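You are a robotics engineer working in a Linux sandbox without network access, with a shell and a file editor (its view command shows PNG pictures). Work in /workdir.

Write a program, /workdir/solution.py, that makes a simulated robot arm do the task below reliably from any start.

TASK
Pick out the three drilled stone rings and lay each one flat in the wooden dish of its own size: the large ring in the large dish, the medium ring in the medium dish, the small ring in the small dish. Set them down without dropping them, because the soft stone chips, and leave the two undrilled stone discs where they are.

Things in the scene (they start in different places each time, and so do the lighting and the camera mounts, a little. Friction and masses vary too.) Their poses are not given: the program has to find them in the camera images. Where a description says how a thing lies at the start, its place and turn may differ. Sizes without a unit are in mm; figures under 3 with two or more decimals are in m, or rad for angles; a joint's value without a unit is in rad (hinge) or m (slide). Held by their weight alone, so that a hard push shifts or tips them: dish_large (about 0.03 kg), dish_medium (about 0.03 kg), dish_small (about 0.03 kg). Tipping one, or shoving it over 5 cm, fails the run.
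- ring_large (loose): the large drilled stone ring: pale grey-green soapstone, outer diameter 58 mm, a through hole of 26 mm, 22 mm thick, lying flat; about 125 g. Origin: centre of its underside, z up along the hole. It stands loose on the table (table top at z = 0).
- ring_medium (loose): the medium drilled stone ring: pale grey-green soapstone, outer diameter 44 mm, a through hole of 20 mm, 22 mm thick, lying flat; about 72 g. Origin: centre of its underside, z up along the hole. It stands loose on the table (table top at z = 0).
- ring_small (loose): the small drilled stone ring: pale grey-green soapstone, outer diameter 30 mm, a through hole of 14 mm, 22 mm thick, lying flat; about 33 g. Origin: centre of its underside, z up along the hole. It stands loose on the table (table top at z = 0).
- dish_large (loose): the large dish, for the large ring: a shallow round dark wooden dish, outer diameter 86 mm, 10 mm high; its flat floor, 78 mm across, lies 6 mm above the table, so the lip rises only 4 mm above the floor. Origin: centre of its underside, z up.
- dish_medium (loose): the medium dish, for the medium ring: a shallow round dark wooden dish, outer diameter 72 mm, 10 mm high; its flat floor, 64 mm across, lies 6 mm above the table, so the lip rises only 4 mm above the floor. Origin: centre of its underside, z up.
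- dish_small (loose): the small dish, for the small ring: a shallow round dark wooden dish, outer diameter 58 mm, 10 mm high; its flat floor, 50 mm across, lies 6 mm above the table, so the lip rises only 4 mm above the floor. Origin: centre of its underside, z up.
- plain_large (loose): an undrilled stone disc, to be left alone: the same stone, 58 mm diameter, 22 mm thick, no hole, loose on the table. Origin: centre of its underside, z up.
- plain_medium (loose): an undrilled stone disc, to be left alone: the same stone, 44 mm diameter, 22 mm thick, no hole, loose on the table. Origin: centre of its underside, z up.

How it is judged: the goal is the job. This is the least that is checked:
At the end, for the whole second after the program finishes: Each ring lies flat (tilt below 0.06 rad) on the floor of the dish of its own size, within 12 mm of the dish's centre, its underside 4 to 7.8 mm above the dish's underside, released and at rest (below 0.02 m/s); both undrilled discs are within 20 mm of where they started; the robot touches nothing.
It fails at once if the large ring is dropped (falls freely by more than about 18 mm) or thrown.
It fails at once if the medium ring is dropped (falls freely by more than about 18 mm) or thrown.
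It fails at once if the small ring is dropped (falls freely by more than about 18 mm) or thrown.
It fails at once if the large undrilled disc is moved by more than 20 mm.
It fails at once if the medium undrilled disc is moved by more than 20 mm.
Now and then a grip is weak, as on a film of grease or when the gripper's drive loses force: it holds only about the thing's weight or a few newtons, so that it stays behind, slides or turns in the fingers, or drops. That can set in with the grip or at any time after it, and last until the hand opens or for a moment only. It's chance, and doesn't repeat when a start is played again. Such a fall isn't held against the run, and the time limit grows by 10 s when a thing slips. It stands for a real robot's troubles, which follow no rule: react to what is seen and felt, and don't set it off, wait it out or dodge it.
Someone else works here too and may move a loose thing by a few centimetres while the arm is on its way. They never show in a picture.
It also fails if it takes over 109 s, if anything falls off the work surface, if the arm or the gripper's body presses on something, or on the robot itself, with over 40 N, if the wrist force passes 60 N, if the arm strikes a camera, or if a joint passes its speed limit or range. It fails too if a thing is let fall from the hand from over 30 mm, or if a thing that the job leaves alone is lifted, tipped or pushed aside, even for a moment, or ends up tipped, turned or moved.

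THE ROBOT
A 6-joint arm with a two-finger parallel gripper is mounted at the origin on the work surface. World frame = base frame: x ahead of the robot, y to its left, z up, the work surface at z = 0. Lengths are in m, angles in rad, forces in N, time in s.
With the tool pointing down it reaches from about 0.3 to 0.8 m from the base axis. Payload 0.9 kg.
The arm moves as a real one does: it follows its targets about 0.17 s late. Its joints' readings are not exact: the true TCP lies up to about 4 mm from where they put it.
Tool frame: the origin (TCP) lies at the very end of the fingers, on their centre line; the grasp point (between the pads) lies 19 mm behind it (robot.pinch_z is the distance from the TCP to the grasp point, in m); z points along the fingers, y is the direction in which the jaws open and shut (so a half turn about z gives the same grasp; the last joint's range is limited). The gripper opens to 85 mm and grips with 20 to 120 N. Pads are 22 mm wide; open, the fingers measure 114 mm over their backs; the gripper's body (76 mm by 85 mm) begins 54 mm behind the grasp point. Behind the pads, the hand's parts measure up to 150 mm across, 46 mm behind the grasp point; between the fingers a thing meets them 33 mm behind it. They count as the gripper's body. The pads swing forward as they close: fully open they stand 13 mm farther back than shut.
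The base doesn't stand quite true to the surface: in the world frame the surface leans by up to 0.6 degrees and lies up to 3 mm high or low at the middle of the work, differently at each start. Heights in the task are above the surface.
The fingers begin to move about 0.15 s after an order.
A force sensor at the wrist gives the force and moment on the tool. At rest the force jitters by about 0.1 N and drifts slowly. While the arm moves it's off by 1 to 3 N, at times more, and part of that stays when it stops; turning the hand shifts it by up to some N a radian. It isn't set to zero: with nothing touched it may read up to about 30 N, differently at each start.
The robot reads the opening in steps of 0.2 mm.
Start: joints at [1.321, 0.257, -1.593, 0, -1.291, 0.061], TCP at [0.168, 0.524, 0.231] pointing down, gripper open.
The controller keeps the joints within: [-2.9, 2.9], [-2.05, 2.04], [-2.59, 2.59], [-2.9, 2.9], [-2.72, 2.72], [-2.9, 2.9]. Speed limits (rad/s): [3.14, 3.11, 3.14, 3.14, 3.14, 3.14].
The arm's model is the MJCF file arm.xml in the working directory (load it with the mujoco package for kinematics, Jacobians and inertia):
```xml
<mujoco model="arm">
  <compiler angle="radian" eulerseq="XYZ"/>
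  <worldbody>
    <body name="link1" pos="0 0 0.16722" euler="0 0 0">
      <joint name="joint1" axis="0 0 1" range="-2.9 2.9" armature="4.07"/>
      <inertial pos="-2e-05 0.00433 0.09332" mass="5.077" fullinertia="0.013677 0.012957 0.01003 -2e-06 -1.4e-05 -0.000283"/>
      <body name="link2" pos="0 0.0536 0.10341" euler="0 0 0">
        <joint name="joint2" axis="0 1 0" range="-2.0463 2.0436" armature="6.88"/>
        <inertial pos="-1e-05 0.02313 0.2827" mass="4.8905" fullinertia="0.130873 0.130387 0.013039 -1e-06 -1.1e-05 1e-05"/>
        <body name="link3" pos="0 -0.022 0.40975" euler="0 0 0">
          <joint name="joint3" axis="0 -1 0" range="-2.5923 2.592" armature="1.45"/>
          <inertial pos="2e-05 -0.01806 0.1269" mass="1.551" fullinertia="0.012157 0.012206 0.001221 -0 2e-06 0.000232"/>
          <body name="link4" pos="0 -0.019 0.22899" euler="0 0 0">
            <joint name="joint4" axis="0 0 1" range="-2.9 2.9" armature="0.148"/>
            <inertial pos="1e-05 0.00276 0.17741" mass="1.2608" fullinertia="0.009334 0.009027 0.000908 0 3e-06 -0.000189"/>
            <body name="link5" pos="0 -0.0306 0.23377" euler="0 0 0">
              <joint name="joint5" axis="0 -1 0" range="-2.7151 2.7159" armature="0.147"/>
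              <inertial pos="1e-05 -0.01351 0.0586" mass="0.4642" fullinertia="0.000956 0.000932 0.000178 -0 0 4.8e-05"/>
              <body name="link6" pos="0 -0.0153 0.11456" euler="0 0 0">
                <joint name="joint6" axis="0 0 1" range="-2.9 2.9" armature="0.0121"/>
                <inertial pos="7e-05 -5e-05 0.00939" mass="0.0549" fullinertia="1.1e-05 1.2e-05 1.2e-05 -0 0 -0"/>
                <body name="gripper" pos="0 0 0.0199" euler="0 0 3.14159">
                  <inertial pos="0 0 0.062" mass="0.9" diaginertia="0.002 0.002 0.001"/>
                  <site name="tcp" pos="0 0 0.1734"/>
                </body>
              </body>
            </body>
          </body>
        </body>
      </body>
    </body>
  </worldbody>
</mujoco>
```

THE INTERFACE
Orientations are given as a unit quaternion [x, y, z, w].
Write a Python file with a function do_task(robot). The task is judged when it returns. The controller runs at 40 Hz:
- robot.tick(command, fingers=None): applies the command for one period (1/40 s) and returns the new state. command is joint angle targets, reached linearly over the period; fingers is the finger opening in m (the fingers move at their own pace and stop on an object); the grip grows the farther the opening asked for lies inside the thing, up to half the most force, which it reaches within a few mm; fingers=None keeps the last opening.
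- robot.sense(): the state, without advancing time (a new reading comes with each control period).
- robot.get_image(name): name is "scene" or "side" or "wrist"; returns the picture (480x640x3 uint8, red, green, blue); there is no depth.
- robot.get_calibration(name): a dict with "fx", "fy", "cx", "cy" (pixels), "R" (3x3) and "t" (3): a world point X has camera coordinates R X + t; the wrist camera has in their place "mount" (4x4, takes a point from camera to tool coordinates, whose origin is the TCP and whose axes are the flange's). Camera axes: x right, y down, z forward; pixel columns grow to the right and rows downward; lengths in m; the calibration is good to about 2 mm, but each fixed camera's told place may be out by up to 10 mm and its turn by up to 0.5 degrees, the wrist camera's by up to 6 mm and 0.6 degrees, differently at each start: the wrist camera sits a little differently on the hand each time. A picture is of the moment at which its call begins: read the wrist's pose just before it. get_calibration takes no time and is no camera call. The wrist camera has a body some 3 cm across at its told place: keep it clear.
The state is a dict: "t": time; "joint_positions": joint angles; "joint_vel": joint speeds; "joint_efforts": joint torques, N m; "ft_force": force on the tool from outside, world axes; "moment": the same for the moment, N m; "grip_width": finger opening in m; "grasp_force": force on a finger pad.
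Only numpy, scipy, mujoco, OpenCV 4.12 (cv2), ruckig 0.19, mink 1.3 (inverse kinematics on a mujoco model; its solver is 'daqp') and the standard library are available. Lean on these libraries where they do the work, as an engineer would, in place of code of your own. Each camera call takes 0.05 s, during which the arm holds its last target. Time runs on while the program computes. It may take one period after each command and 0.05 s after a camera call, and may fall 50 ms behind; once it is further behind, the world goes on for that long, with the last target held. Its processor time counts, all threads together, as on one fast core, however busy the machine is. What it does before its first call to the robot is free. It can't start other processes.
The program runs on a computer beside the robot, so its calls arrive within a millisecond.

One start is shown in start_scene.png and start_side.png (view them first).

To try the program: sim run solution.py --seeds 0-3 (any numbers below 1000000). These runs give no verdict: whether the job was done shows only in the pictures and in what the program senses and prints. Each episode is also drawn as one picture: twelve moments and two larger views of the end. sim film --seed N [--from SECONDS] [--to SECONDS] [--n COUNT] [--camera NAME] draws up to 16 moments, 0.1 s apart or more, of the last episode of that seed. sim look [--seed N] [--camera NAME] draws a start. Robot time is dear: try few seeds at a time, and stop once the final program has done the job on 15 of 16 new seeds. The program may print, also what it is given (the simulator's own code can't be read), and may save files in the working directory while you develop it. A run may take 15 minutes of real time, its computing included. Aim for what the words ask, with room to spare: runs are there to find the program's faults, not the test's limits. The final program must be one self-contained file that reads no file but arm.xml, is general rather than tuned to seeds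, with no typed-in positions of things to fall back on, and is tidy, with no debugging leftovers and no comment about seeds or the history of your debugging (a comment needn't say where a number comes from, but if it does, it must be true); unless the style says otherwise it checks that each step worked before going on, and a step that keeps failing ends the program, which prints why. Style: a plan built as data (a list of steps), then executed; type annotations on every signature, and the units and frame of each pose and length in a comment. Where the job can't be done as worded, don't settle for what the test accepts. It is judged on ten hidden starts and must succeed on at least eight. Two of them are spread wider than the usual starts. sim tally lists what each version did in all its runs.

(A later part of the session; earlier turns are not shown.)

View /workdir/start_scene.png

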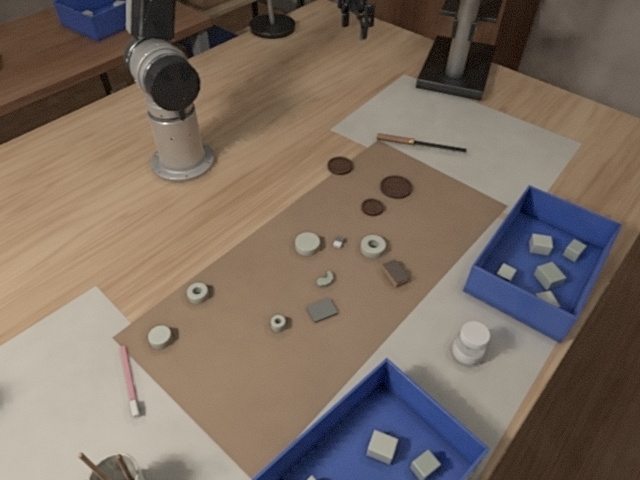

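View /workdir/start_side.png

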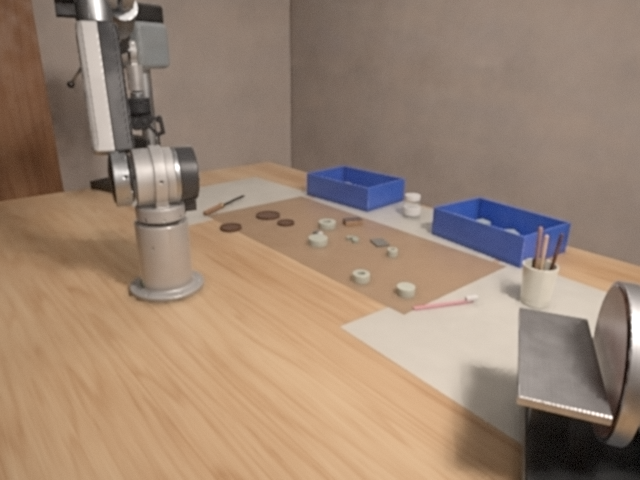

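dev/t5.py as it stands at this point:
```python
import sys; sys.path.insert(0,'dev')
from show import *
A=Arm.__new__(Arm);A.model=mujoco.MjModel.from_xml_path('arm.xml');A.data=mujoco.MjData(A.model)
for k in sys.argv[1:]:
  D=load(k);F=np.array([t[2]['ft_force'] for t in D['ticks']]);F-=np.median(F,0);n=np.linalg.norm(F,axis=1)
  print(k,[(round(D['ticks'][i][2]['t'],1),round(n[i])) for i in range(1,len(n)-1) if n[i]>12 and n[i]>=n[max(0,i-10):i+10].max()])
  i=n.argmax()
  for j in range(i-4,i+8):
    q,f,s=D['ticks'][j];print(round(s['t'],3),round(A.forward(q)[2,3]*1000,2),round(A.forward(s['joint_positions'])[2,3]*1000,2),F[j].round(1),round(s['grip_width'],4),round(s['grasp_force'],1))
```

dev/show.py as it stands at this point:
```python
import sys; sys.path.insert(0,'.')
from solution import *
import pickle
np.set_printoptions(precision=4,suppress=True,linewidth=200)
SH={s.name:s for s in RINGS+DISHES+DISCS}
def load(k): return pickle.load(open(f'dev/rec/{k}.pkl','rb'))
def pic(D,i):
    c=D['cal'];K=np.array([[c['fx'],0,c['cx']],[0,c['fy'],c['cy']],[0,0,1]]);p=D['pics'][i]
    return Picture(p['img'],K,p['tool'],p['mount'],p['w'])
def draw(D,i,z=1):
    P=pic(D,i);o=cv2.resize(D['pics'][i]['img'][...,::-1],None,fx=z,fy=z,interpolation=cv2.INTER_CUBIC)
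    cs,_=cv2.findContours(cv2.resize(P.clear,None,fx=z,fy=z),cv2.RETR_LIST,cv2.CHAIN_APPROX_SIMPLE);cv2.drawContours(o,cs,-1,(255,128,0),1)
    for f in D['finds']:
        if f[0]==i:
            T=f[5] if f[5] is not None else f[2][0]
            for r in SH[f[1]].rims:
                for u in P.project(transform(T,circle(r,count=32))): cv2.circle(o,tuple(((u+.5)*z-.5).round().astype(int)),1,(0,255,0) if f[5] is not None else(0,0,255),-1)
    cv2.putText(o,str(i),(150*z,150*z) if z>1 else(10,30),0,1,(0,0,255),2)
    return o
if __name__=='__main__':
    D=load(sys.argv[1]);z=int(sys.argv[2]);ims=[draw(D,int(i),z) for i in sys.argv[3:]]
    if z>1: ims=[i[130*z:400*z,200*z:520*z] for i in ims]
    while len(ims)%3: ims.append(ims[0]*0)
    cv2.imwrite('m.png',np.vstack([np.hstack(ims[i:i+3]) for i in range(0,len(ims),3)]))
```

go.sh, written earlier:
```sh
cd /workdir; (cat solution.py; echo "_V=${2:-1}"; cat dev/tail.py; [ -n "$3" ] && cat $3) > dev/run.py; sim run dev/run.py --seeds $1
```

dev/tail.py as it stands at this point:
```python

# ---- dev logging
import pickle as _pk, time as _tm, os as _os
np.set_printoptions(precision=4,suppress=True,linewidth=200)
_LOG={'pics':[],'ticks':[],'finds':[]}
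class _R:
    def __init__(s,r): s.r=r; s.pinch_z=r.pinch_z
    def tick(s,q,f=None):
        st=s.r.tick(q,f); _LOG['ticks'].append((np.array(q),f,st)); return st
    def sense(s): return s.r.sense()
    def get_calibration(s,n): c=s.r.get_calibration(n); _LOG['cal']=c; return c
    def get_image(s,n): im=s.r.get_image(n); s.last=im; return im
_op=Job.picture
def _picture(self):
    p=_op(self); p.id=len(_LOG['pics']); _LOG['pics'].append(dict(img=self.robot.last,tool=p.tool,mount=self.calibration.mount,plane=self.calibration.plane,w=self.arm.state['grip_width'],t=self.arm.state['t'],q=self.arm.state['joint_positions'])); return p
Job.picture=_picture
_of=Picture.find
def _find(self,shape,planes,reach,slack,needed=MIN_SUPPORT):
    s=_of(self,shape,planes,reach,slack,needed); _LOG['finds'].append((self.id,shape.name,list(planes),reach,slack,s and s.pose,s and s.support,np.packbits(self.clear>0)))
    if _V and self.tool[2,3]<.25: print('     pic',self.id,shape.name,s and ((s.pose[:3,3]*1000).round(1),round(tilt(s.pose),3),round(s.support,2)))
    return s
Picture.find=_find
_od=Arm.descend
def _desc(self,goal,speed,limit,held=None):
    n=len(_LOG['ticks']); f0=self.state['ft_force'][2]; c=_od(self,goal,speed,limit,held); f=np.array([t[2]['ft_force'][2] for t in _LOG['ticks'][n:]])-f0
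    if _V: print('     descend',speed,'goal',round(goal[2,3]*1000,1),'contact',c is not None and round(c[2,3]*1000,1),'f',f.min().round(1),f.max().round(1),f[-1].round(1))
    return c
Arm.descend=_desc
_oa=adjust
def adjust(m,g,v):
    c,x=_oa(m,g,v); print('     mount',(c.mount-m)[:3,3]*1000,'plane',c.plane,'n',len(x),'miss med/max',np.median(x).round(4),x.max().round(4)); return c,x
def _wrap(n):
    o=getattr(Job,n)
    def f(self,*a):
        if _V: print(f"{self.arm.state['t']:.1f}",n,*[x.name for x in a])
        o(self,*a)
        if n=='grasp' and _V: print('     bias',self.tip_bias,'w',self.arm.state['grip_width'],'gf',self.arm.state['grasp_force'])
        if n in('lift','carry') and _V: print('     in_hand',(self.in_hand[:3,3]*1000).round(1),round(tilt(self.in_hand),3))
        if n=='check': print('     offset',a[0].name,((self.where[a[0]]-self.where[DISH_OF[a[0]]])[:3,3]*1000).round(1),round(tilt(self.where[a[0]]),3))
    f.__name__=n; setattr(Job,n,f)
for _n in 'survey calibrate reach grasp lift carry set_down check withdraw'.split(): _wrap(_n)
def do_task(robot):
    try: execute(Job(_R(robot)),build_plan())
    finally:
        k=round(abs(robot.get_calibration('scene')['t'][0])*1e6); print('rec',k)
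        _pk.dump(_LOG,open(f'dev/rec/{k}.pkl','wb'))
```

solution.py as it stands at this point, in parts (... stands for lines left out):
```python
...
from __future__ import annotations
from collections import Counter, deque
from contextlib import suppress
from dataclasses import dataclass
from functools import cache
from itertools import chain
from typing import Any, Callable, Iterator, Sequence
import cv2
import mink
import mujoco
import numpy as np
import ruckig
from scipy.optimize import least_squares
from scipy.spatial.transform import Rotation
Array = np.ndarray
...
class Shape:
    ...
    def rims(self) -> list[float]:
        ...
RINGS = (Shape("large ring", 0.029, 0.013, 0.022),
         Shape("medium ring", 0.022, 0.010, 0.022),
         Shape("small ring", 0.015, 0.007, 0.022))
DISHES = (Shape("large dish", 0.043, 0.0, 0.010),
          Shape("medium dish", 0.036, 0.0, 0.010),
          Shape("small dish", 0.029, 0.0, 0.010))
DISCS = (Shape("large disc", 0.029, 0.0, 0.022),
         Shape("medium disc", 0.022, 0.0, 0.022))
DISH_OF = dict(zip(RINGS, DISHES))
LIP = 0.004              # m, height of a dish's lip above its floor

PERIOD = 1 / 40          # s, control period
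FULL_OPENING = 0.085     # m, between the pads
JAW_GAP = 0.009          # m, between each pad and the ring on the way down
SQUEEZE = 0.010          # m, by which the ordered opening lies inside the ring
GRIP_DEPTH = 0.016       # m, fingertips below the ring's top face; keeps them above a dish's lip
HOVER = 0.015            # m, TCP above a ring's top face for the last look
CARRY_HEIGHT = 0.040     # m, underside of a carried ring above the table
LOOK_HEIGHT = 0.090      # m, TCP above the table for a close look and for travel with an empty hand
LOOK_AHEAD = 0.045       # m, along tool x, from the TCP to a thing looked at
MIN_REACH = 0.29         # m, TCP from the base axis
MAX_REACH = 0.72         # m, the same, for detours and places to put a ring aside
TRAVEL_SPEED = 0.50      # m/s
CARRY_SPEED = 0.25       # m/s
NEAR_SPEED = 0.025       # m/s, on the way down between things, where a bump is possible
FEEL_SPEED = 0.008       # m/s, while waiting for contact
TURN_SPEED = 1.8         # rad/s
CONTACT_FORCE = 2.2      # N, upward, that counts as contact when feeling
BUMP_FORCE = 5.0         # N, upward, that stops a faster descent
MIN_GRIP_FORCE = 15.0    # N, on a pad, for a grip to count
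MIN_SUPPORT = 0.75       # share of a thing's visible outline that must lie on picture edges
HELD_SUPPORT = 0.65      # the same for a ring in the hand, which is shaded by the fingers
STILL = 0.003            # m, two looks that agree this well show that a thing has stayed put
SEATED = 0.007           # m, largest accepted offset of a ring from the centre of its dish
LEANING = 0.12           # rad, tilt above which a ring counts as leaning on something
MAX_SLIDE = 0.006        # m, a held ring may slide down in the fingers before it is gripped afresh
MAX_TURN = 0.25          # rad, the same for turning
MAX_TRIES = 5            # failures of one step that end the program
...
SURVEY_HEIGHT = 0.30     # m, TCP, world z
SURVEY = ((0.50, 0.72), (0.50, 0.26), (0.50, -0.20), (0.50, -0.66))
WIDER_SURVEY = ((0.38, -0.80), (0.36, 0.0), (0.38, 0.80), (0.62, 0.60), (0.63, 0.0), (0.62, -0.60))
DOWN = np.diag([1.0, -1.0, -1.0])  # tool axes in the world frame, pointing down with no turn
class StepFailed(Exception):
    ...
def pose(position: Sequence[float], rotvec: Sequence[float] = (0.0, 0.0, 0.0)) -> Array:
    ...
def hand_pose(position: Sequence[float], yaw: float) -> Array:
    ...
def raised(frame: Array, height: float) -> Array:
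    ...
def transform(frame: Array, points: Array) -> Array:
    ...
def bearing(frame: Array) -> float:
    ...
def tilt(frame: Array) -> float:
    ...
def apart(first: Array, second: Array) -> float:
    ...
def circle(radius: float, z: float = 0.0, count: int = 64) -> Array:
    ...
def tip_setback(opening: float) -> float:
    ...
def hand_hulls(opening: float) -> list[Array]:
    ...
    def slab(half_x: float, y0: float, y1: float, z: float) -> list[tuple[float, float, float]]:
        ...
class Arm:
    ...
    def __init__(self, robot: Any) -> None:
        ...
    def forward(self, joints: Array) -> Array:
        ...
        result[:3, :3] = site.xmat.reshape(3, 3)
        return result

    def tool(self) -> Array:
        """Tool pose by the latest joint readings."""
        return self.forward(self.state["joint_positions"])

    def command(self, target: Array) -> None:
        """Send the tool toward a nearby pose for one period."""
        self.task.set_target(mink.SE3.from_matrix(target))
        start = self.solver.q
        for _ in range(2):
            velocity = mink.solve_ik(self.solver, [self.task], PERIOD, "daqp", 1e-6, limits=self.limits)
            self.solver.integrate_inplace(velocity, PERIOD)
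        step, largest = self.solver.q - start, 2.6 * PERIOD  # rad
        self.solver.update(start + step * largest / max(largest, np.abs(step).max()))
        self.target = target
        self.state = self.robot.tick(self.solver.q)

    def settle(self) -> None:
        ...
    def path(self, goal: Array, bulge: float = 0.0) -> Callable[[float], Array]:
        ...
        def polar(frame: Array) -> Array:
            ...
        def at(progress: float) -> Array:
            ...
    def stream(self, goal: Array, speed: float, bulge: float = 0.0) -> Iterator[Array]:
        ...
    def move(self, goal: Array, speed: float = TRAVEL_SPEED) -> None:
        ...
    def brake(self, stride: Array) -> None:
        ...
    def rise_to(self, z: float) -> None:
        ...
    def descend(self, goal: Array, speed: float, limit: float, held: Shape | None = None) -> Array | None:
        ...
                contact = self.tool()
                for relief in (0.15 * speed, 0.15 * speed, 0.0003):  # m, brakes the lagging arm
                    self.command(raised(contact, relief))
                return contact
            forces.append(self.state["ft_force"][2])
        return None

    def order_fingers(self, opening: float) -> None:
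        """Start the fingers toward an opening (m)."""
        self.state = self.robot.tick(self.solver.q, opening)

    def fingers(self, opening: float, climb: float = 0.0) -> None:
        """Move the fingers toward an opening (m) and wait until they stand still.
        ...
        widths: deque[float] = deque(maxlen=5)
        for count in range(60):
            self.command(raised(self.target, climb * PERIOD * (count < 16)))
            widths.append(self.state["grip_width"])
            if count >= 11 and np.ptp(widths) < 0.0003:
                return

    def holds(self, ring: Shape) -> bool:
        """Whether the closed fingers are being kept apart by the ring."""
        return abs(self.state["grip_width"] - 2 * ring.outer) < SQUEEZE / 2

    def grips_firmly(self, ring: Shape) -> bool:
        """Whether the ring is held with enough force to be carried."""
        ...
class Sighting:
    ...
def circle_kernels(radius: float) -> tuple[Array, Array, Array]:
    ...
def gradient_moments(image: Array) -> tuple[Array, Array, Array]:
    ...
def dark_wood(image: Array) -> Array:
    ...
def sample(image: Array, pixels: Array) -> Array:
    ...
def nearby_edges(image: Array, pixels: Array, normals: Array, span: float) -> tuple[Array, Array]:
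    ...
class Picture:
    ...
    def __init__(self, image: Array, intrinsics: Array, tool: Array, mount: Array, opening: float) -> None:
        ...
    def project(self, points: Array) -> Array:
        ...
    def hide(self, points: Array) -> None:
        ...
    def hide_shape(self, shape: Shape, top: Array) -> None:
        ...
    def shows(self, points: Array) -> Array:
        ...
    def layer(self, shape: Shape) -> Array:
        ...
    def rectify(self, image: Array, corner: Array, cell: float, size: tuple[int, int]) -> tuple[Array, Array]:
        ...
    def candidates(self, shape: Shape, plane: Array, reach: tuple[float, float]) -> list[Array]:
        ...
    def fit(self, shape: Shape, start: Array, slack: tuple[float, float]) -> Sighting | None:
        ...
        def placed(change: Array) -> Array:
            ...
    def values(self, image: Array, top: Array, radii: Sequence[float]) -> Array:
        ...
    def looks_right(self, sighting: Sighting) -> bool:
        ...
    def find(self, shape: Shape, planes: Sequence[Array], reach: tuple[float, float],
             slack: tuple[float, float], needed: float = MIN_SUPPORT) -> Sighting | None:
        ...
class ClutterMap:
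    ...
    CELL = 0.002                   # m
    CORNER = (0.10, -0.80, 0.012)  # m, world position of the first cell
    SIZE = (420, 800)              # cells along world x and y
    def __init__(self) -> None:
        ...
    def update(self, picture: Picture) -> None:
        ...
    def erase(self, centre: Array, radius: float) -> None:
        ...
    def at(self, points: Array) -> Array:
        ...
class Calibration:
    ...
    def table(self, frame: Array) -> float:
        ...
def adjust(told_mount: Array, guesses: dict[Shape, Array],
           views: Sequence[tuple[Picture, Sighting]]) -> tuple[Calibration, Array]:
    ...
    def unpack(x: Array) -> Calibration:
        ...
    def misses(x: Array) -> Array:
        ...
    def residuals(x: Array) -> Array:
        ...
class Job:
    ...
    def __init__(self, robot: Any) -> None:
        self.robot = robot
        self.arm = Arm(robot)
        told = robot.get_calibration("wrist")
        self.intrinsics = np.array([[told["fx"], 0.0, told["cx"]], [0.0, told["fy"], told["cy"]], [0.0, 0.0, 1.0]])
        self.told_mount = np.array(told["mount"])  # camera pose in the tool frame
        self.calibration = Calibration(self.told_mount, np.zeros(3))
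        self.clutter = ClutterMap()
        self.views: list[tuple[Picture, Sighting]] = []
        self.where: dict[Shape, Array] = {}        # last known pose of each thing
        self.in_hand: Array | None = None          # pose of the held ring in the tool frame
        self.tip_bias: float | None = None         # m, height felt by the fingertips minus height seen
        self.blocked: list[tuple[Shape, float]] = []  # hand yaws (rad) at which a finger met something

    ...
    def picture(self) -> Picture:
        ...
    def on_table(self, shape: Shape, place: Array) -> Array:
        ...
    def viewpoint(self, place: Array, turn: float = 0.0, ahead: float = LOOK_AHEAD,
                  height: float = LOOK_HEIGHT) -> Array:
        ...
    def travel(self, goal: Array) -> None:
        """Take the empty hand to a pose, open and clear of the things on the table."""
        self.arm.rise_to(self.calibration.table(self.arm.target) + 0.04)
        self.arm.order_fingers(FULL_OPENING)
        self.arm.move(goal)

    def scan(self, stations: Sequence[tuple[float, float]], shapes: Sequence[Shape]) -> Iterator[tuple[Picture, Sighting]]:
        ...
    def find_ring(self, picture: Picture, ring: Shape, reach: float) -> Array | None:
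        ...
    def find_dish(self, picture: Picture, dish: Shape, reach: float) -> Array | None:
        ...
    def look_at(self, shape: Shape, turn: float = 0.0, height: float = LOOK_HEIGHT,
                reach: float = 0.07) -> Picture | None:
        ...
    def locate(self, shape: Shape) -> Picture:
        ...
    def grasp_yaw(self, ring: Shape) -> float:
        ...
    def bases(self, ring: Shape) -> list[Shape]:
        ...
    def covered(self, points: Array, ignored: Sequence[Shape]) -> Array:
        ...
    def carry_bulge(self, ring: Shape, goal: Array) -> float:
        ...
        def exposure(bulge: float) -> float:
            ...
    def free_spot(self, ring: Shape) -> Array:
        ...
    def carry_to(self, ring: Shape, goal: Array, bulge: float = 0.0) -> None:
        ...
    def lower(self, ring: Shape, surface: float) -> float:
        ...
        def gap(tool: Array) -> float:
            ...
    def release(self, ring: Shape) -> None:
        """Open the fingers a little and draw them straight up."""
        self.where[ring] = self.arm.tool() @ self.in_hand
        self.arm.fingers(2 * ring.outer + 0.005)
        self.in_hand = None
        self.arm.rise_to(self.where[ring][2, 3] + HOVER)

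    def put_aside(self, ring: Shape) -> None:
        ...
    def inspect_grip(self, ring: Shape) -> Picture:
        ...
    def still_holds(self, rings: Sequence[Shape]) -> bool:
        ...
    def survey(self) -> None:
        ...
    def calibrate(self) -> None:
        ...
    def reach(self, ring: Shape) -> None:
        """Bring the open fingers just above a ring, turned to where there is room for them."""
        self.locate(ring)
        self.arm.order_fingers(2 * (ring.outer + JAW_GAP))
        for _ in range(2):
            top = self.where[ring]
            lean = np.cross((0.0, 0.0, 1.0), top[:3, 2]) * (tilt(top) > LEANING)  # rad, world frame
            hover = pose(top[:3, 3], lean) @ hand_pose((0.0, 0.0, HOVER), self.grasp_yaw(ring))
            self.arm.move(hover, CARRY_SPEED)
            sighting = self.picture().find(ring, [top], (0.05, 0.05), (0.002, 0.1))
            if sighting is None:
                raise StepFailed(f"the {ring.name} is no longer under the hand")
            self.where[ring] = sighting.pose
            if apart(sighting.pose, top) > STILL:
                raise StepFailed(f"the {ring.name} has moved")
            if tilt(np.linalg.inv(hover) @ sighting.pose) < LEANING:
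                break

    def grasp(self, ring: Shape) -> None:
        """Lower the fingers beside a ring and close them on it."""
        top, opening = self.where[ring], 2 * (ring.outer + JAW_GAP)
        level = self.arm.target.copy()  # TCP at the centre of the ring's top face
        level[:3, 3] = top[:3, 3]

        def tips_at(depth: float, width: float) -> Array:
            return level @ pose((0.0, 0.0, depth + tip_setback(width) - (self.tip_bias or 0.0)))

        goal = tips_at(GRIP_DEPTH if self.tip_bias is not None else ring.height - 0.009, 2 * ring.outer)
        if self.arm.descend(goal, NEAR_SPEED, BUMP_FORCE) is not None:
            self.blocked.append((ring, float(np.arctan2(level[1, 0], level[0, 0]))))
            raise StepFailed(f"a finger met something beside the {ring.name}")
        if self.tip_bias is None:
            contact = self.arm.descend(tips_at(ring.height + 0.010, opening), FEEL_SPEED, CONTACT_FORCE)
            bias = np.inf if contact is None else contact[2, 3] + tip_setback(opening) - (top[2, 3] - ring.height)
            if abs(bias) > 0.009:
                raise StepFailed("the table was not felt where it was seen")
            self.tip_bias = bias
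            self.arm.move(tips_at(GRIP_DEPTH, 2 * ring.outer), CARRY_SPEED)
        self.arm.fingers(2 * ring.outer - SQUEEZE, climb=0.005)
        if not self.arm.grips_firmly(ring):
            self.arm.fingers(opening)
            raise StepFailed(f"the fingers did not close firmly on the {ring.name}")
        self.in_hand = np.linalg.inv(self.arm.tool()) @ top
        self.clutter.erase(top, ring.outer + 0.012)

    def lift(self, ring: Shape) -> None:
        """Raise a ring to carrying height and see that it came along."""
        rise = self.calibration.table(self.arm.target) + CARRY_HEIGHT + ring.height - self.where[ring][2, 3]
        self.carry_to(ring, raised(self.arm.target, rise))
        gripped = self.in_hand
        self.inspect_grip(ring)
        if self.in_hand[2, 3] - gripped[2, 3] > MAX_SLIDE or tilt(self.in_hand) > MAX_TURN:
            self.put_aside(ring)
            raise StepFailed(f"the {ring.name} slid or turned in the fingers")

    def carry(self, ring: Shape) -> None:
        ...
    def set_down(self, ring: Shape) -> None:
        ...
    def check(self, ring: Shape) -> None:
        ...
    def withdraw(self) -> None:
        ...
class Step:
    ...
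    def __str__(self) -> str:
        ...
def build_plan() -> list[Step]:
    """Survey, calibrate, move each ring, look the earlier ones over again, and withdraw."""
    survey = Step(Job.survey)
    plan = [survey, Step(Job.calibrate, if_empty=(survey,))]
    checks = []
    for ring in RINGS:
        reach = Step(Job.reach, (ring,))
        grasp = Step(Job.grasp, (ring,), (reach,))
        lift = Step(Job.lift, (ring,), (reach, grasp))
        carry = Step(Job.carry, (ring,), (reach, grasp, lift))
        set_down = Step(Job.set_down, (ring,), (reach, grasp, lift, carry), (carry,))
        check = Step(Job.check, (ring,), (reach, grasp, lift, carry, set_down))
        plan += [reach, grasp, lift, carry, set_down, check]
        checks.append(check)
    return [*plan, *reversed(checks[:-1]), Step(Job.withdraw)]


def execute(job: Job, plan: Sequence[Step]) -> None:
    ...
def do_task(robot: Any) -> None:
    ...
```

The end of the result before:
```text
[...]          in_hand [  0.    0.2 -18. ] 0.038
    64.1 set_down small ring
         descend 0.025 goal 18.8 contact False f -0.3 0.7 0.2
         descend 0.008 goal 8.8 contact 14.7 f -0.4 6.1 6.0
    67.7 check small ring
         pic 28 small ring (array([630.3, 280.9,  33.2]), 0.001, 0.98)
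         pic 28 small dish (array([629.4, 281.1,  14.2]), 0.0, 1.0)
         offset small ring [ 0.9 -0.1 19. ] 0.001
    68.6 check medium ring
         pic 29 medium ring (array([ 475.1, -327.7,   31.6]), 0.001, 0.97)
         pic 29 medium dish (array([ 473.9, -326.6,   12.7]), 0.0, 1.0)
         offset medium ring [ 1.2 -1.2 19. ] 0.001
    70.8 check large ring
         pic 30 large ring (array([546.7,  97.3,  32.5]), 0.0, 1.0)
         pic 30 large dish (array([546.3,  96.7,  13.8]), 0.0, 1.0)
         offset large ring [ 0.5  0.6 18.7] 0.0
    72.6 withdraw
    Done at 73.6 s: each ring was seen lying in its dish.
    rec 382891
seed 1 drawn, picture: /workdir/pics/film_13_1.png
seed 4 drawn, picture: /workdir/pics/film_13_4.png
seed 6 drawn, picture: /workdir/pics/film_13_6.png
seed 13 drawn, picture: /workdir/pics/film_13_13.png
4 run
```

```bash
cd /workdir; python dev/t5.py 382891 403520 386610; python - <<'E'
import sys; sys.path.insert(0,'dev')
from show import *
D=load(382891)
print([(round(s['t'],2),round(s['grasp_force'],1),round(s['grip_width']*1000,1)) for q,f,s in D['ticks'] if 37<s['t']<41][::2])
E
```

View /workdir/pics/film_13_13.png

```text
382891 [(20.4, 12), (21.1, 13), (35.2, 25), (40.2, 14), (45.7, 32), (60.4, 16)]
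45.608 6.68 5.81 [-0.3 -0.5 -0. ] 0.0525 0.0
45.633 6.8 5.84 [-0.4 -0.6 -0. ] 0.0487 0.0
45.658 6.93 5.84 [-1.2  0.2  1.4] 0.0452 0.9
45.683 7.05 6.09 [-4.2 -0.2 26.7] 0.0424 58.4
45.708 7.18 6.13 [-3.4  2.6 31.3] 0.0424 56.5
45.733 7.3 6.11 [-3.6  2.5 30.7] 0.0424 56.5
45.758 7.43 6.13 [-3.5  2.5 29.2] 0.0422 56.7
45.783 7.55 6.14 [-3.5  2.5 27.5] 0.0422 56.9
45.808 7.57 6.19 [-3.3  2.2 25.8] 0.0422 57.2
45.833 7.71 6.18 [-2.7  2.5 23.6] 0.0422 57.5
45.858 8.07 6.19 [-2.5  2.6 22.2] 0.0422 57.6
45.883 8.79 6.23 [-2.1  2.5 20.4] 0.0422 57.9
403520 [(20.0, 31), (34.3, 24), (47.6, 23)]
19.9 7.92 5.27 [0.1 0.2 0.4] 0.0703 0.0
19.925 8.04 5.5 [0.1 0.4 0.4] 0.0667 0.0
19.95 8.17 5.79 [0.3 0.4 0.3] 0.0633 0.0
19.975 8.29 5.97 [-0.   0.2  0.8] 0.0595 0.3
20.0 8.42 6.32 [-5.  -1.  30.7] 0.0559 34.7
20.025 8.54 6.72 [-0.1  1.2 -1.5] 0.0553 63.7
20.05 8.67 7.14 [1.7 1.8 0.9] 0.0553 63.5
20.075 8.79 7.15 [-0.4 -0.3 -1.9] 0.0553 63.5
20.1 8.92 7.28 [ 0.7  1.1 -0.5] 0.0553 63.5
20.125 9.04 7.3 [-0.   0.2 -1.5] 0.0553 63.5
20.15 9.06 7.36 [ 0.4  0.9 -0.8] 0.0553 63.5
20.175 9.2 7.41 [ 0.2  0.6 -1.1] 0.0553 63.5
386610 [(19.4, 17), (32.6, 19), (45.2, 23)]
45.075 11.67 10.72 [ 0.1 -0.1  0.2] 0.0348 0.0
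45.1 11.8 10.72 [-0.1  0.9  0.8] 0.031 0.4
45.125 11.92 10.92 [-3.2  2.9 20.4] 0.0279 56.9
45.15 12.05 10.96 [ 0.1  2.7 21.8] 0.0276 57.6
45.175 12.17 10.94 [ 0.1  2.8 22.4] 0.0276 57.5
45.2 12.3 10.94 [-0.1  2.6 22.2] 0.0276 57.5
45.225 12.42 10.93 [-0.   2.8 22.3] 0.0276 57.5
45.25 12.44 10.9 [-0.1  2.6 22. ] 0.0276 57.5
45.275 12.58 10.94 [ 0.1  2.7 22.2] 0.0276 57.5
45.3 12.94 10.93 [ 0.   2.6 22.1] 0.0276 57.5
45.325 13.65 10.93 [ 0.2  2.5 20.5] 0.0276 57.7
45.35 14.83 10.96 [ 0.3  2.1 17.1] 0.0276 57.9
[(37.01, 60.7, 42.0), (37.06, 60.7, 42.0), (37.11, 60.7, 42.0), (37.16, 60.7, 42.0), (37.21, 60.7, 42.0), (37.26, 32.1, 42.8), (37.31, 7.4, 44.3), (37.36, 2.6, 44.3), (37.41, 60.7, 41.6), (37.46, 60.6, 41.6), (37.51, 60.6, 41.6), (37.56, 60.7, 41.6), (37.61, 60.7, 41.6), (37.66, 60.7, 41.6), (37.71, 60.7, 41.6), (37.76, 60.7, 41.6), (37.81, 60.7, 41.6), (37.86, 60.7, 41.6), (37.91, 60.7, 41.6), (37.96, 60.7, 41.6), (38.01, 60.7, 41.6), (38.06, 60.7, 41.6), (38.11, 60.7, 41.6), (38.16, 60.7, 41.6), (38.21, 60.7, 41.6), (38.26, 60.7, 41.6), (38.31, 60.7, 41.6), (38.36, 60.7, 41.6), (38.41, 60.7, 41.6), (38.46, 60.7, 41.6), (38.51, 60.7, 41.6), (38.56, 60.7, 41.6), (38.61, 60.7, 41.6), (38.66, 60.7, 41.6), (38.71, 60.7, 41.6), (38.76, 60.7, 41.6), (38.81, 60.7, 41.6), (38.86, 60.7, 41.6), (38.91, 60.7, 41.6), (38.96, 60.7, 41.6), (39.01, 60.7, 41.6), (39.06, 60.7, 41.6), (39.11, 60.7, 41.6), (39.16, 60.7, 41.6), (39.21, 60.7, 41.6), (39.26, 60.7, 41.6), (39.31, 60.7, 41.6), (39.36, 60.7, 41.6), (39.41, 60.7, 41.6), (39.46, 60.7, 41.6), (39.51, 60.7, 41.6), (39.56, 60.7, 41.6), (39.61, 60.7, 41.6), (39.66, 60.7, 41.6), (39.71, 60.7, 41.6), (39.76, 60.7, 41.6), (39.81, 60.7, 41.6), (39.86, 60.7, 41.6), (39.91, 60.7, 41.6), (39.96, 60.7, 41.6), (40.01, 60.7, 41.6), (40.06, 60.7, 41.6), (40.11, 60.7, 41.6), (40.16, 62.0, 41.6), (40.21, 62.0, 41.6), (40.26, 62.0, 41.6), (40.31, 62.0, 41.6), (40.36, 62.0, 41.6), (40.41, 0.0, 47.5), (40.46, 0.0, 49.0), (40.51, 0.0, 49.0),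 (40.56, 0.0, 49.0), (40.61, 0.0, 49.0), (40.66, 0.0, 49.0), (40.71, 0.0, 49.0), (40.76, 0.0, 49.0), (40.81, 0.0, 49.0), (40.86, 0.0, 49.0), (40.91, 0.0, 49.0), (40.96, 0.0, 49.0)]
```

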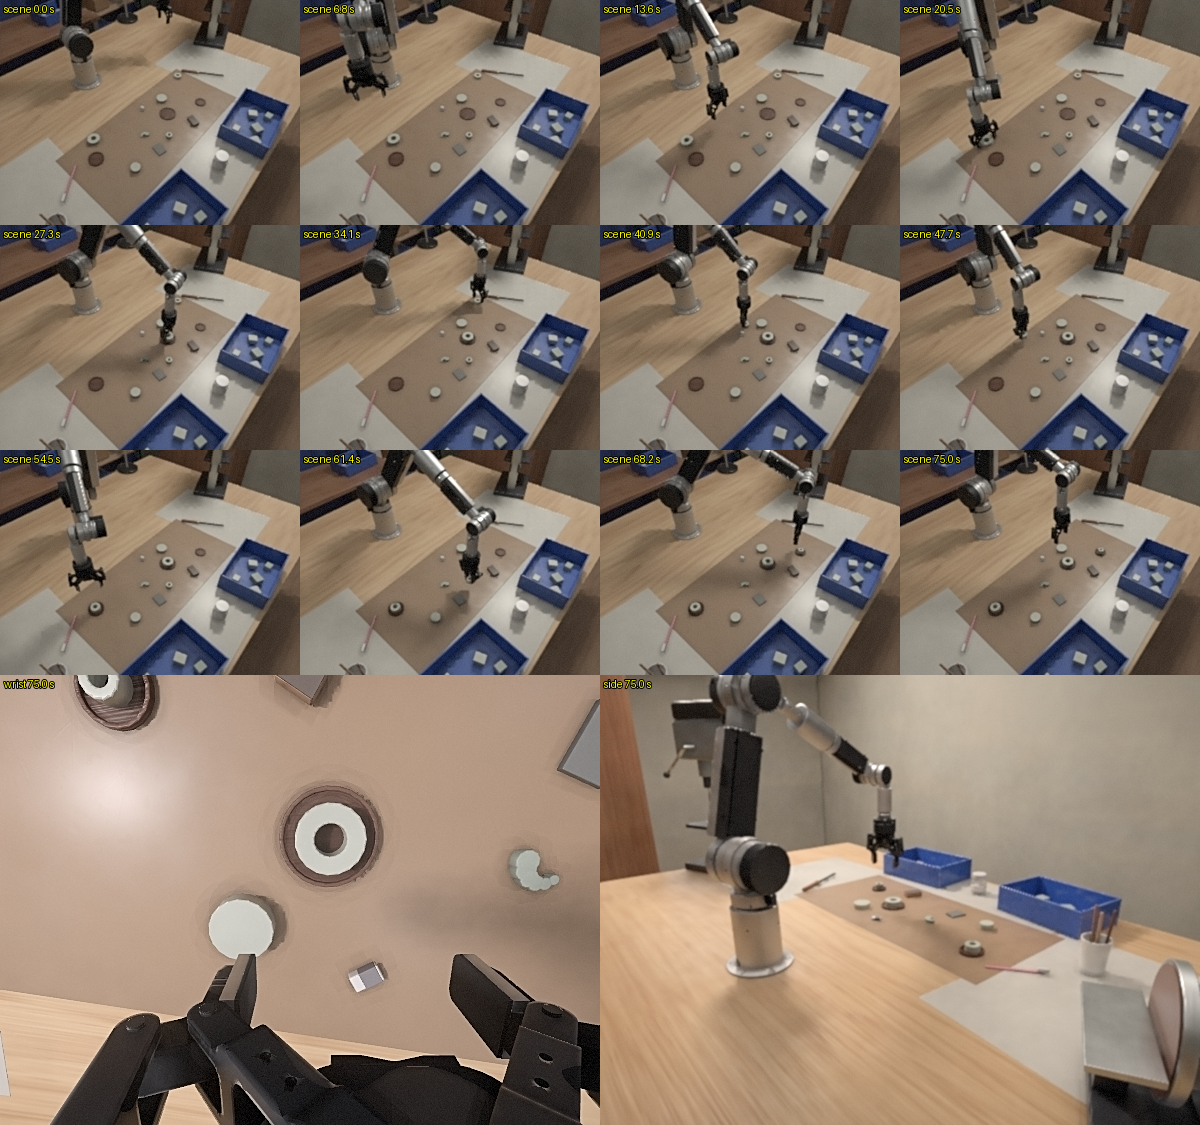

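```bash
cd /workdir; python - <<'E'
exec(open('dev/ed.py').read())
rep('''    def command(self, target: Array) -> None:
        """Send the tool toward a nearby pose for one period."""''','''    def command(self, target: Array, opening: float | None = None) -> None:
        """Send the tool toward a nearby pose for one period, and the fingers toward an opening (m)."""''')
rep("self.robot.tick(self.solver.q)\n","self.robot.tick(self.solver.q, opening)\n")
span("    def order_fingers","    def holds(",'''    def open_to(self, opening: float) -> None:
        """Open the fingers to an opening (m) and wait for them."""
        for _ in range(40):
            self.command(self.target, opening)
            if self.state["grip_width"] > opening - 0.001:
                return

    def close_on(self, ring: Shape) -> Array:
        """Close gently on a ring; returns the tool pose at which the pads took hold.

        The tool creeps up meanwhile: closing pads swing down and would press the ring on the table.
        """
        ramp = 2 * ring.outer + np.linspace(0.002, -SQUEEZE, 16)  # m, openings
        gripped = self.tool()
        for opening in np.pad(ramp, (5, 8), mode="edge"):
            if self.state["grasp_force"] < MIN_GRIP_FORCE:
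                gripped = self.tool()
            self.command(raised(self.target, 0.007 * PERIOD), float(opening))
        return gripped

''')
rep("self.arm.order_fingers(FULL_OPENING)","self.arm.command(self.arm.target, FULL_OPENING)")
rep("self.arm.order_fingers(2 * (ring.outer + JAW_GAP))","self.arm.command(self.arm.target, 2 * (ring.outer + JAW_GAP))")
rep("self.arm.fingers(2 * ring.outer + 0.005)","self.arm.open_to(2 * ring.outer + 0.005)")
span("    def grasp(self","    def lift(self",'''    def lower_fingers(self, ring: Shape, depth: float) -> None:
        """Lower the open fingers beside a ring until, once closed, they would end depth (m) below its top."""
        goal = self.arm.target.copy()
        goal[:3, 3] = self.where[ring][:3, 3]
        goal = goal @ pose((0.0, 0.0, depth + tip_setback(2 * ring.outer)))
        if self.arm.descend(goal, NEAR_SPEED, BUMP_FORCE) is not None:
            self.blocked.append((ring, float(np.arctan2(goal[1, 0], goal[0, 0]))))
            raise StepFailed(f"a finger met something beside the {ring.name}")

    def feel_table(self, ring: Shape) -> None:
        """Touch the table beside a ring, to learn how high the camera sits above the fingertips."""
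        self.lower_fingers(ring, 0.012)
        seen = self.where[ring][2, 3] - ring.height - tip_setback(self.arm.state["grip_width"])  # m, world z of TCP
        goal = raised(self.arm.target, seen - MAX_HEIGHT_ERROR - self.arm.target[2, 3])
        contact = self.arm.descend(goal, FEEL_SPEED, CONTACT_FORCE)
        if contact is None or contact[2, 3] > seen + MAX_HEIGHT_ERROR:
            raise StepFailed("the table was not felt where it was seen")
        error = contact[2, 3] - seen  # m
        self.calibration = Calibration(raised(self.calibration.mount, -error),
                                       self.calibration.plane + (error, 0.0, 0.0))
        self.where = {shape: raised(top, error) for shape, top in self.where.items()}
        self.arm.rise_to(self.where[ring][2, 3] - 0.012)
        self.arm.settle()

    def grasp(self, ring: Shape) -> None:
        """Lower the fingers beside a ring and close them on it."""
        self.lower_fingers(ring, GRIP_DEPTH)
        gripped = self.arm.close_on(ring)
        if not self.arm.holds(ring):
            self.arm.open_to(2 * (ring.outer + JAW_GAP))
            raise StepFailed(f"the fingers did not close on the {ring.name}")
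        self.in_hand = np.linalg.inv(gripped) @ self.where[ring]
        self.clutter.erase(self.where[ring], ring.outer + 0.012)

''')
rep("        self.tip_bias: float | None = None         # m, height felt by the fingertips minus height seen\n","")
rep("GRIP_DEPTH = 0.016 ","GRIP_DEPTH = 0.017 ")
rep("MIN_GRIP_FORCE = 15.0","MAX_HEIGHT_ERROR = 0.012  # m, largest believable gap between the table as seen and as felt\nMIN_GRIP_FORCE = 15.0")
rep("        plan += [reach, grasp, lift, carry, set_down, check]\n","        feel = [Step(Job.feel_table, (ring,), (reach,))] if ring is RINGS[0] else []\n        plan += [reach, *feel, grasp, lift, carry, set_down, check]\n")
save()
E
sed -i "s/'bias',self.tip_bias,/'plane',self.calibration.plane,/; s/survey calibrate reach/survey calibrate feel_table reach/" dev/tail.py
cat > dev/inj1.py <<'E'
_done=set(); _sd=Job.set_down
def set_down(self,ring):
    if ring not in _done:
        _done.add(ring); d=DISH_OF[ring]; keep=self.where[d]
        o={0:.022,1:.045,2:.034}[RINGS.index(ring)]; a=RINGS.index(ring)*2.+.5
        self.where[d]=pose((o*np.cos(a),o*np.sin(a),0))@keep
        try: _sd(self,ring)
        finally: self.where[d]=keep
    else: _sd(self,ring)
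Job.set_down=set_down
E
bash dev/go.sh 3 1 dev/inj1.py | grep -v "pic [456] " | cut -c1-200
```

```text
seed 3: stopped at 21.21 s: the program stopped with an error, or used up its computing time (21.21 s, 1.16 s of it while the program computed)
  peaks (forces smoothed over 0.04 s; joint_speed as a share of its limit): {'wrist_N': 14.85, 'joint_speed': 0.69}; upsets: ['ring_large was moved 25 mm at 7.4 s']
  printed:
    Traceback (most recent call last):
      File "/workdir/dev/run.py", line 1083, in do_task
        try: execute(Job(_R(robot)),build_plan())
             ~~~~~~~^^^^^^^^^^^^^^^^^^^^^^^^^^^^^
      File "/workdir/dev/run.py", line 1024, in execute
        step.action(job, *step.arguments)
        ~~~~~~~~~~~^^^^^^^^^^^^^^^^^^^^^^
      File "/workdir/dev/run.py", line 1077, in f
        if n=='grasp' and _V: print('     bias',self.tip_bias,'w',self.arm.state['grip_width'],'gf',self.arm.state['grasp_force'])
                                                ^^^^^^^^^^^^^
    AttributeError: 'Job' object has no attribute 'tip_bias'
    0.0 survey
    6.6 calibrate
         mount [-0.6623  1.0477 -0.0825] plane [-0.002   0.0056  0.0064] n 23 miss med/max 0.0003 0.0005
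    11.8 reach large ring
         pic 7 large ring (array([ 488.7, -285.8,   22.1]), 0.002, 0.98)
         pic 8 large ring (array([ 488.5, -285.2,   21.7]), 0.015, 1.0)
    15.1 feel_table large ring
         descend 0.025 goal 4.9 contact False f -0.8 0.7 -0.2
         descend 0.008 goal -22.1 contact -10.0 f -0.0 9.7 9.6
    19.7 grasp large ring
         descend 0.025 goal -0.0 contact False f -0.4 0.2 -0.2
    rec 391745
seed 3 drawn, picture: /workdir/pics/film_14_3.png
1 run
```

```bash
cd /workdir; sed -i "s/bias',self.tip_bias,/plane',self.calibration.plane,/" dev/tail.py; grep -c tip_bias dev/tail.py solution.py; bash dev/go.sh 3 1 dev/inj1.py | grep -v "pic [456] " | cut -c1-200
```

```text
dev/tail.py:0
solution.py:0
seed 3: stopped at 129.01 s: out of time (129.01 s, 1.84 s of it while the program computed)
  peaks (forces smoothed over 0.04 s; joint_speed as a share of its limit): {'wrist_N': 14.87, 'joint_speed': 0.77}; upsets: ['ring_large was moved 25 mm at 7.4 s']
  printed:
    0.0 survey
    6.6 calibrate
         mount [-0.6512  1.0563 -0.087 ] plane [-0.0021  0.0058  0.0064] n 23 miss med/max 0.0003 0.0005
    11.8 reach large ring
         pic 7 large ring (array([ 488.7, -285.8,   22.2]), 0.002, 0.96)
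         pic 8 large ring (array([ 488.5, -285.2,   21.8]), 0.016, 0.98)
    15.2 feel_table large ring
         descend 0.025 goal 5.0 contact False f -0.9 0.5 -0.4
         descend 0.008 goal -22.0 contact -10.0 f 0.1 9.5 9.4
    19.8 grasp large ring
         descend 0.025 goal 0.0 contact False f -0.6 0.4 -0.3
         plane [-0.0021  0.0058  0.0064] w 0.055282000000000005 gf 63.40550221502781
    21.3 lift large ring
         pic 9 large ring (array([ 487.8, -284.1,   63.1]), 0.024, 0.94)
         in_hand [ -0.8   0.6 -19.8] 0.024
    22.1 carry large ring
         pic 10 large ring (array([ 303.6, -287.3,   60.3]), 0.032, 0.86)
         pic 10 large dish (array([ 362.2, -341.9,    7.8]), 0.0, 1.0)
         pic 11 large ring (array([ 362.3, -341.8,   61. ]), 0.038, 0.82)
         pic 11 large dish (array([ 361.3, -341.5,    7.8]), 0.0, 1.0)
         in_hand [  0.2   0.4 -20.5] 0.038
    24.9 set_down large ring
         descend 0.025 goal 10.4 contact False f -0.0 0.9 0.1
         descend 0.008 goal 0.4 contact 10.2 f 0.1 7.8 7.7
    28.7 check large ring
         pic 12 large ring (array([ 378.6, -333.4,   27. ]), 0.003, 0.95)
         pic 12 large dish (array([ 362.1, -342. ,    7.8]), 0.0, 1.0)
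    29.6 s, check large ring: the large ring lies 19 mm off centre, tilted 0.00 rad
    29.6 reach large ring
         pic 13 large ring (array([ 378.6, -333.4,   27.2]), 0.003, 0.91)
         pic 13 large ring (array([ 378.8, -333.5,   30.5]), 0.135, 0.97)
         pic 14 large ring (array([ 378.6, -333.3,   30.2]), 0.118, 0.95)
    31.9 grasp large ring
         descend 0.025 goal 8.6 contact False f -0.4 0.6 -0.2
         plane [-0.0021  0.0058  0.0064] w 0.056337 gf 63.66259753704071
    34.5 lift large ring
         pic 15 large ring (array([ 378.5, -333.4,   61.9]), 0.101, 0.9)
         in_hand [ -0.4   0.5 -19.3] 0.05
    35.2 carry large ring
         pic 16 large ring (array([ 304.1, -286.9,   60.4]), 0.024, 0.89)
         pic 16 large dish (array([ 362.3, -341.9,    7.8]), 0.0, 1.0)
         pic 17 large ring (array([ 362.4, -341.6,   61.2]), 0.049, 0.84)
         pic 17 large dish (array([ 361.3, -341.5,    7.8]), 0.0, 1.0)
         in_hand [ -0.1   0.3 -20.3] 0.05
    38.0 set_down large ring
         descend 0.025 goal 10.9 contact False f -0.2 0.9 0.5
         descend 0.008 goal 0.9 contact 6.8 f -0.4 3.8 3.8
    41.5 check large ring
         pic 18 large ring (array([ 361.9, -342.7,   27. ]), 0.001, 0.97)
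         pic 18 large dish (array([ 362.1, -341.7,    7.7]), 0.0, 1.0)
         offset large ring [-0.2 -1.  19.3] 0.001
    42.5 reach medium ring
         pic 19 medium ring (array([686.9, -65.7,  25.7]), 0.001, 1.0)
         pic 20 medium ring (array([686.8, -65.9,  24.6]), 0.015, 0.97)
    45.8 grasp medium ring
         descend 0.025 goal 5.4 contact False f -0.5 0.5 0.0
         plane [-0.0021  0.0058  0.0064] w 0.042833 gf 2.0078791356354486
    48.3 lift medium ring
         descend 0.025 goal 9.2 contact False f -0.1 0.1 0.1
         descend 0.008 goal -0.8 contact 0.7 f -0.1 5.7 4.8
    51.1 s, lift medium ring: the grip on the medium ring went weak
    51.1 reach medium ring
         pic 21 medium ring (array([687.9, -66.1,  25.7]), 0.001, 1.0)
         pic 22 medium ring (array([687.8, -66.2,  24.6]), 0.014, 1.0)
    54.4 grasp medium ring
         descend 0.025 goal 5.4 contact False f -0.7 0.2 -0.4
         plane [-0.0021  0.0058  0.0064] w 0.042622 gf 9.97521726123523
    56.9 lift medium ring
         descend 0.025 goal 8.7 contact False f -0.9 2.2 -0.2
         descend 0.008 goal -1.3 contact 9.4 f -0.4 9.4 7.5
    58.8 s, lift medium ring: the grip on the medium ring went weak
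    58.8 reach medium ring
         pic 23 medium ring (array([688.3, -66.2,  25.6]), 0.001, 1.0)
         pic 24 medium ring (array([688.2, -66.3,  24.5]), 0.015, 1.0)
    61.7 grasp medium ring
         descend 0.025 goal 5.4 contact False f -0.6 0.2 -0.4
         plane [-0.0021  0.0058  0.0064] w 0.041356000000000004 gf 60.605571256019175
    64.3 lift medium ring
         pic 25 medium ring (array([688.3, -66.8,  66.6]), 0.022, 0.95)
         in_hand [ -0.2   0.5 -18.1] 0.022
    65.1 carry medium ring
         pic 26 medium ring (array([430.9, 202.9,  64.3]), 0.024, 0.93)
         pic 26 medium dish (array([492. , 228.3,  12.2]), 0.0, 1.0)
         pic 27 medium ring (array([491.3, 228.7,  64.1]), 0.022, 0.94)
         pic 27 medium dish (array([491.6, 227.9,  12.1]), 0.0, 1.0)
         in_hand [ -0.4   0.6 -17.8] 0.022
    68.6 set_down medium ring
         descend 0.025 goal 16.8 contact False f 0.0 0.8 0.6
         descend 0.008 goal 6.8 contact 13.8 f -0.2 8.7 8.6
    73.7 check medium ring
         pic 28 medium ring (array([451.5, 257. ,  24. ]), 0.003, 0.9)
         pic 28 medium ring (array([451.6, 258. ,  29.9]), 0.37, 0.98)
         pic 28 medium dish (array([492. , 228. ,  12.2]), 0.0, 1.0)
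    74.7 s, check medium ring: the medium ring lies 50 mm off centre, tilted 0.37 rad
    74.7 reach medium ring
         pic 29 medium ring (array([451.6, 256.8,  22.9]), 0.003, 0.94)
         pic 30 medium ring (array([449.1, 258.2,  24.9]), 0.268, 0.9)
         pic 31 medium ring (array([450.4, 258.7,  27.6]), 0.316, 0.88)
    77.9 grasp medium ring
         descend 0.025 goal 9.1 contact False f -0.3 0.8 0.5
         plane [-0.0021  0.0058  0.0064] w 0.041989 gf 60.719837844371796
    80.3 lift medium ring
         pic 32 medium ring (array([450.5, 257.6,  68.6]), 0.31, 0.79)
         in_hand [ -0.    0.4 -19.1] 0.046
    81.1 carry medium ring
         pic 33 medium ring (array([431.9, 200.3,  63.9]), 0.049, 0.88)
         pic 33 medium dish (array([492.4, 227.9,  12.2]), 0.0, 1.0)
         pic 34 medium ring (array([491.8, 227.7,  63.4]), 0.052, 0.89)
         pic 34 medium dish (array([492. , 227.5,  12.1]), 0.0, 1.0)
         in_hand [ -0.4   0.7 -18.2] 0.052
    83.7 set_down medium ring
         descend 0.025 goal 17.1 contact False f -0.0 1.1 0.6
         descend 0.008 goal 7.1 contact 10.5 f -0.3 4.5 4.3
    87.4 check medium ring
         pic 35 medium ring (array([493.1, 228.7,  30.2]), 0.0, 1.0)
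         pic 35 medium dish (array([492.4, 227.8,  12.2]), 0.0, 1.0)
         offset medium ring [ 0.7  0.9 18. ] 0.0
    88.4 reach small ring
         pic 36 small ring (array([534.6,  83.5,  23.6]), 0.0, 0.94)
         pic 37 small ring (array([534.6,  83.5,  22.8]), 0.023, 0.97)
    91.1 grasp small ring
         descend 0.025 goal 5.3 contact False f -0.1 1.0 0.3
         plane [-0.0021  0.0058  0.0064] w 0.027641000000000002 gf 59.06969301402569
    93.6 lift small ring
         pic 38 small ring (array([534.9,  83.1,  66.5]), 0.033, 0.86)
         in_hand [ -0.2   0.6 -16.2] 0.033
    94.4 carry small ring
         pic 39 small ring (array([556.1, 315.1,  66.1]), 0.027, 0.89)
         pic 39 small dish (array([600.5, 341.9,  13.7]), 0.0, 1.0)
         pic 40 small ring (array([599.6, 342.9,  65.7]), 0.023, 0.91)
         pic 40 small dish (array([600.1, 341.4,  13.5]), 0.0, 1.0)
         in_hand [ -0.5   0.6 -15.9] 0.023
    97.2 set_down small ring
         descend 0.025 goal 20.1 contact False f -0.4 0.6 0.2
         descend 0.008 goal 10.1 contact 17.7 f -0.2 5.9 5.8
    101.7 check small ring
         pic 41 small ring None
         pic 41 small ring (array([585.1, 299.7,  25.2]), 0.508, 0.88)
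         pic 41 small dish (array([600.6, 342. ,  13.6]), 0.0, 0.96)
    102.7 s, check small ring: the small ring lies 45 mm off centre, tilted 0.51 rad
    102.7 reach small ring
         pic 42 small ring None
         pic 42 small ring (array([585.8, 300.7,  28.1]), 0.855, 0.88)
         pic 43 small ring None
    105.1 s, reach small ring: the small ring is no longer under the hand
    105.1 reach small ring
         pic 44 small ring None
         pic 44 small ring (array([585.7, 300.4,  27.9]), 0.485, 0.88)
         pic 45 small ring (array([585.1, 300.1,  27.7]), 0.481, 0.88)
    108.5 grasp small ring
         descend 0.025 goal 12.0 contact False f -0.3 0.9 0.3
         plane [-0.0021  0.0058  0.0064] w 0.027641000000000002 gf 59.05037093907595
    111.0 lift small ring
         pic 46 small ring None
         pic 46 small ring (array([586.1, 299.7,  66. ]), 0.474, 0.75)
         in_hand [ -1.6   1.2 -14.2] 0.015
    111.8 carry small ring
         pic 47 small ring (array([555.4, 314.9,  68.3]), 0.003, 0.89)
         pic 47 small dish (array([600.7, 342.3,  13.7]), 0.0, 1.0)
         pic 48 small ring (array([600. , 343.4,  68.1]), 0.008, 0.88)
         pic 48 small dish (array([600.3, 341.7,  13.5]), 0.0, 1.0)
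         in_hand [ -0.8   0.7 -16.3] 0.008
    114.2 set_down small ring
         descend 0.025 goal 19.5 contact False f -0.2 0.7 0.5
         descend 0.008 goal 9.5 contact 13.5 f -0.5 4.7 4.6
    118.0 check small ring
         pic 49 small ring (array([601.7, 342.9,  31.5]), 0.0, 0.93)
         pic 49 small ring (array([601.9, 343.9,  36.8]), 0.24, 0.99)
         pic 49 small dish (array([600.7, 342.2,  13.7]), 0.0, 1.0)
    119.0 s, check small ring: the small ring lies 2 mm off centre, tilted 0.24 rad
    119.0 reach small ring
         pic 50 small ring (array([601.7, 343. ,  32.4]), 0.0, 0.98)
         pic 51 small ring (array([601.7, 343.1,  31.7]), 0.014, 0.99)
    121.1 grasp small ring
         descend 0.025 goal 14.2 contact False f -0.3 0.6 0.2
         plane [-0.0021  0.0058  0.0064] w 0.02743 gf 59.014205150306225
    123.5 lift small ring
         pic 52 small ring (array([601.5, 342.1,  67.7]), 0.019, 0.89)
         in_hand [ -0.7   0.6 -15.4] 0.019
    124.3 carry small ring
         pic 53 small ring (array([554.9, 316.8,  65.4]), 0.022, 0.85)
         pic 53 small dish (array([600.7, 342.2,  13.7]), 0.0, 1.0)
         pic 54 small ring (array([600.5, 342.2,  65.8]), 0.016, 0.87)
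         pic 54 small dish (array([600.3, 341.7,  13.5]), 0.0, 1.0)
         in_hand [ -0.9   0.6 -15. ] 0.017
    126.7 set_down small ring
         descend 0.025 goal 20.9 contact False f -0.7 0.3 -0.2
seed 3 drawn, picture: /workdir/pics/film_15_3.png
1 run
```

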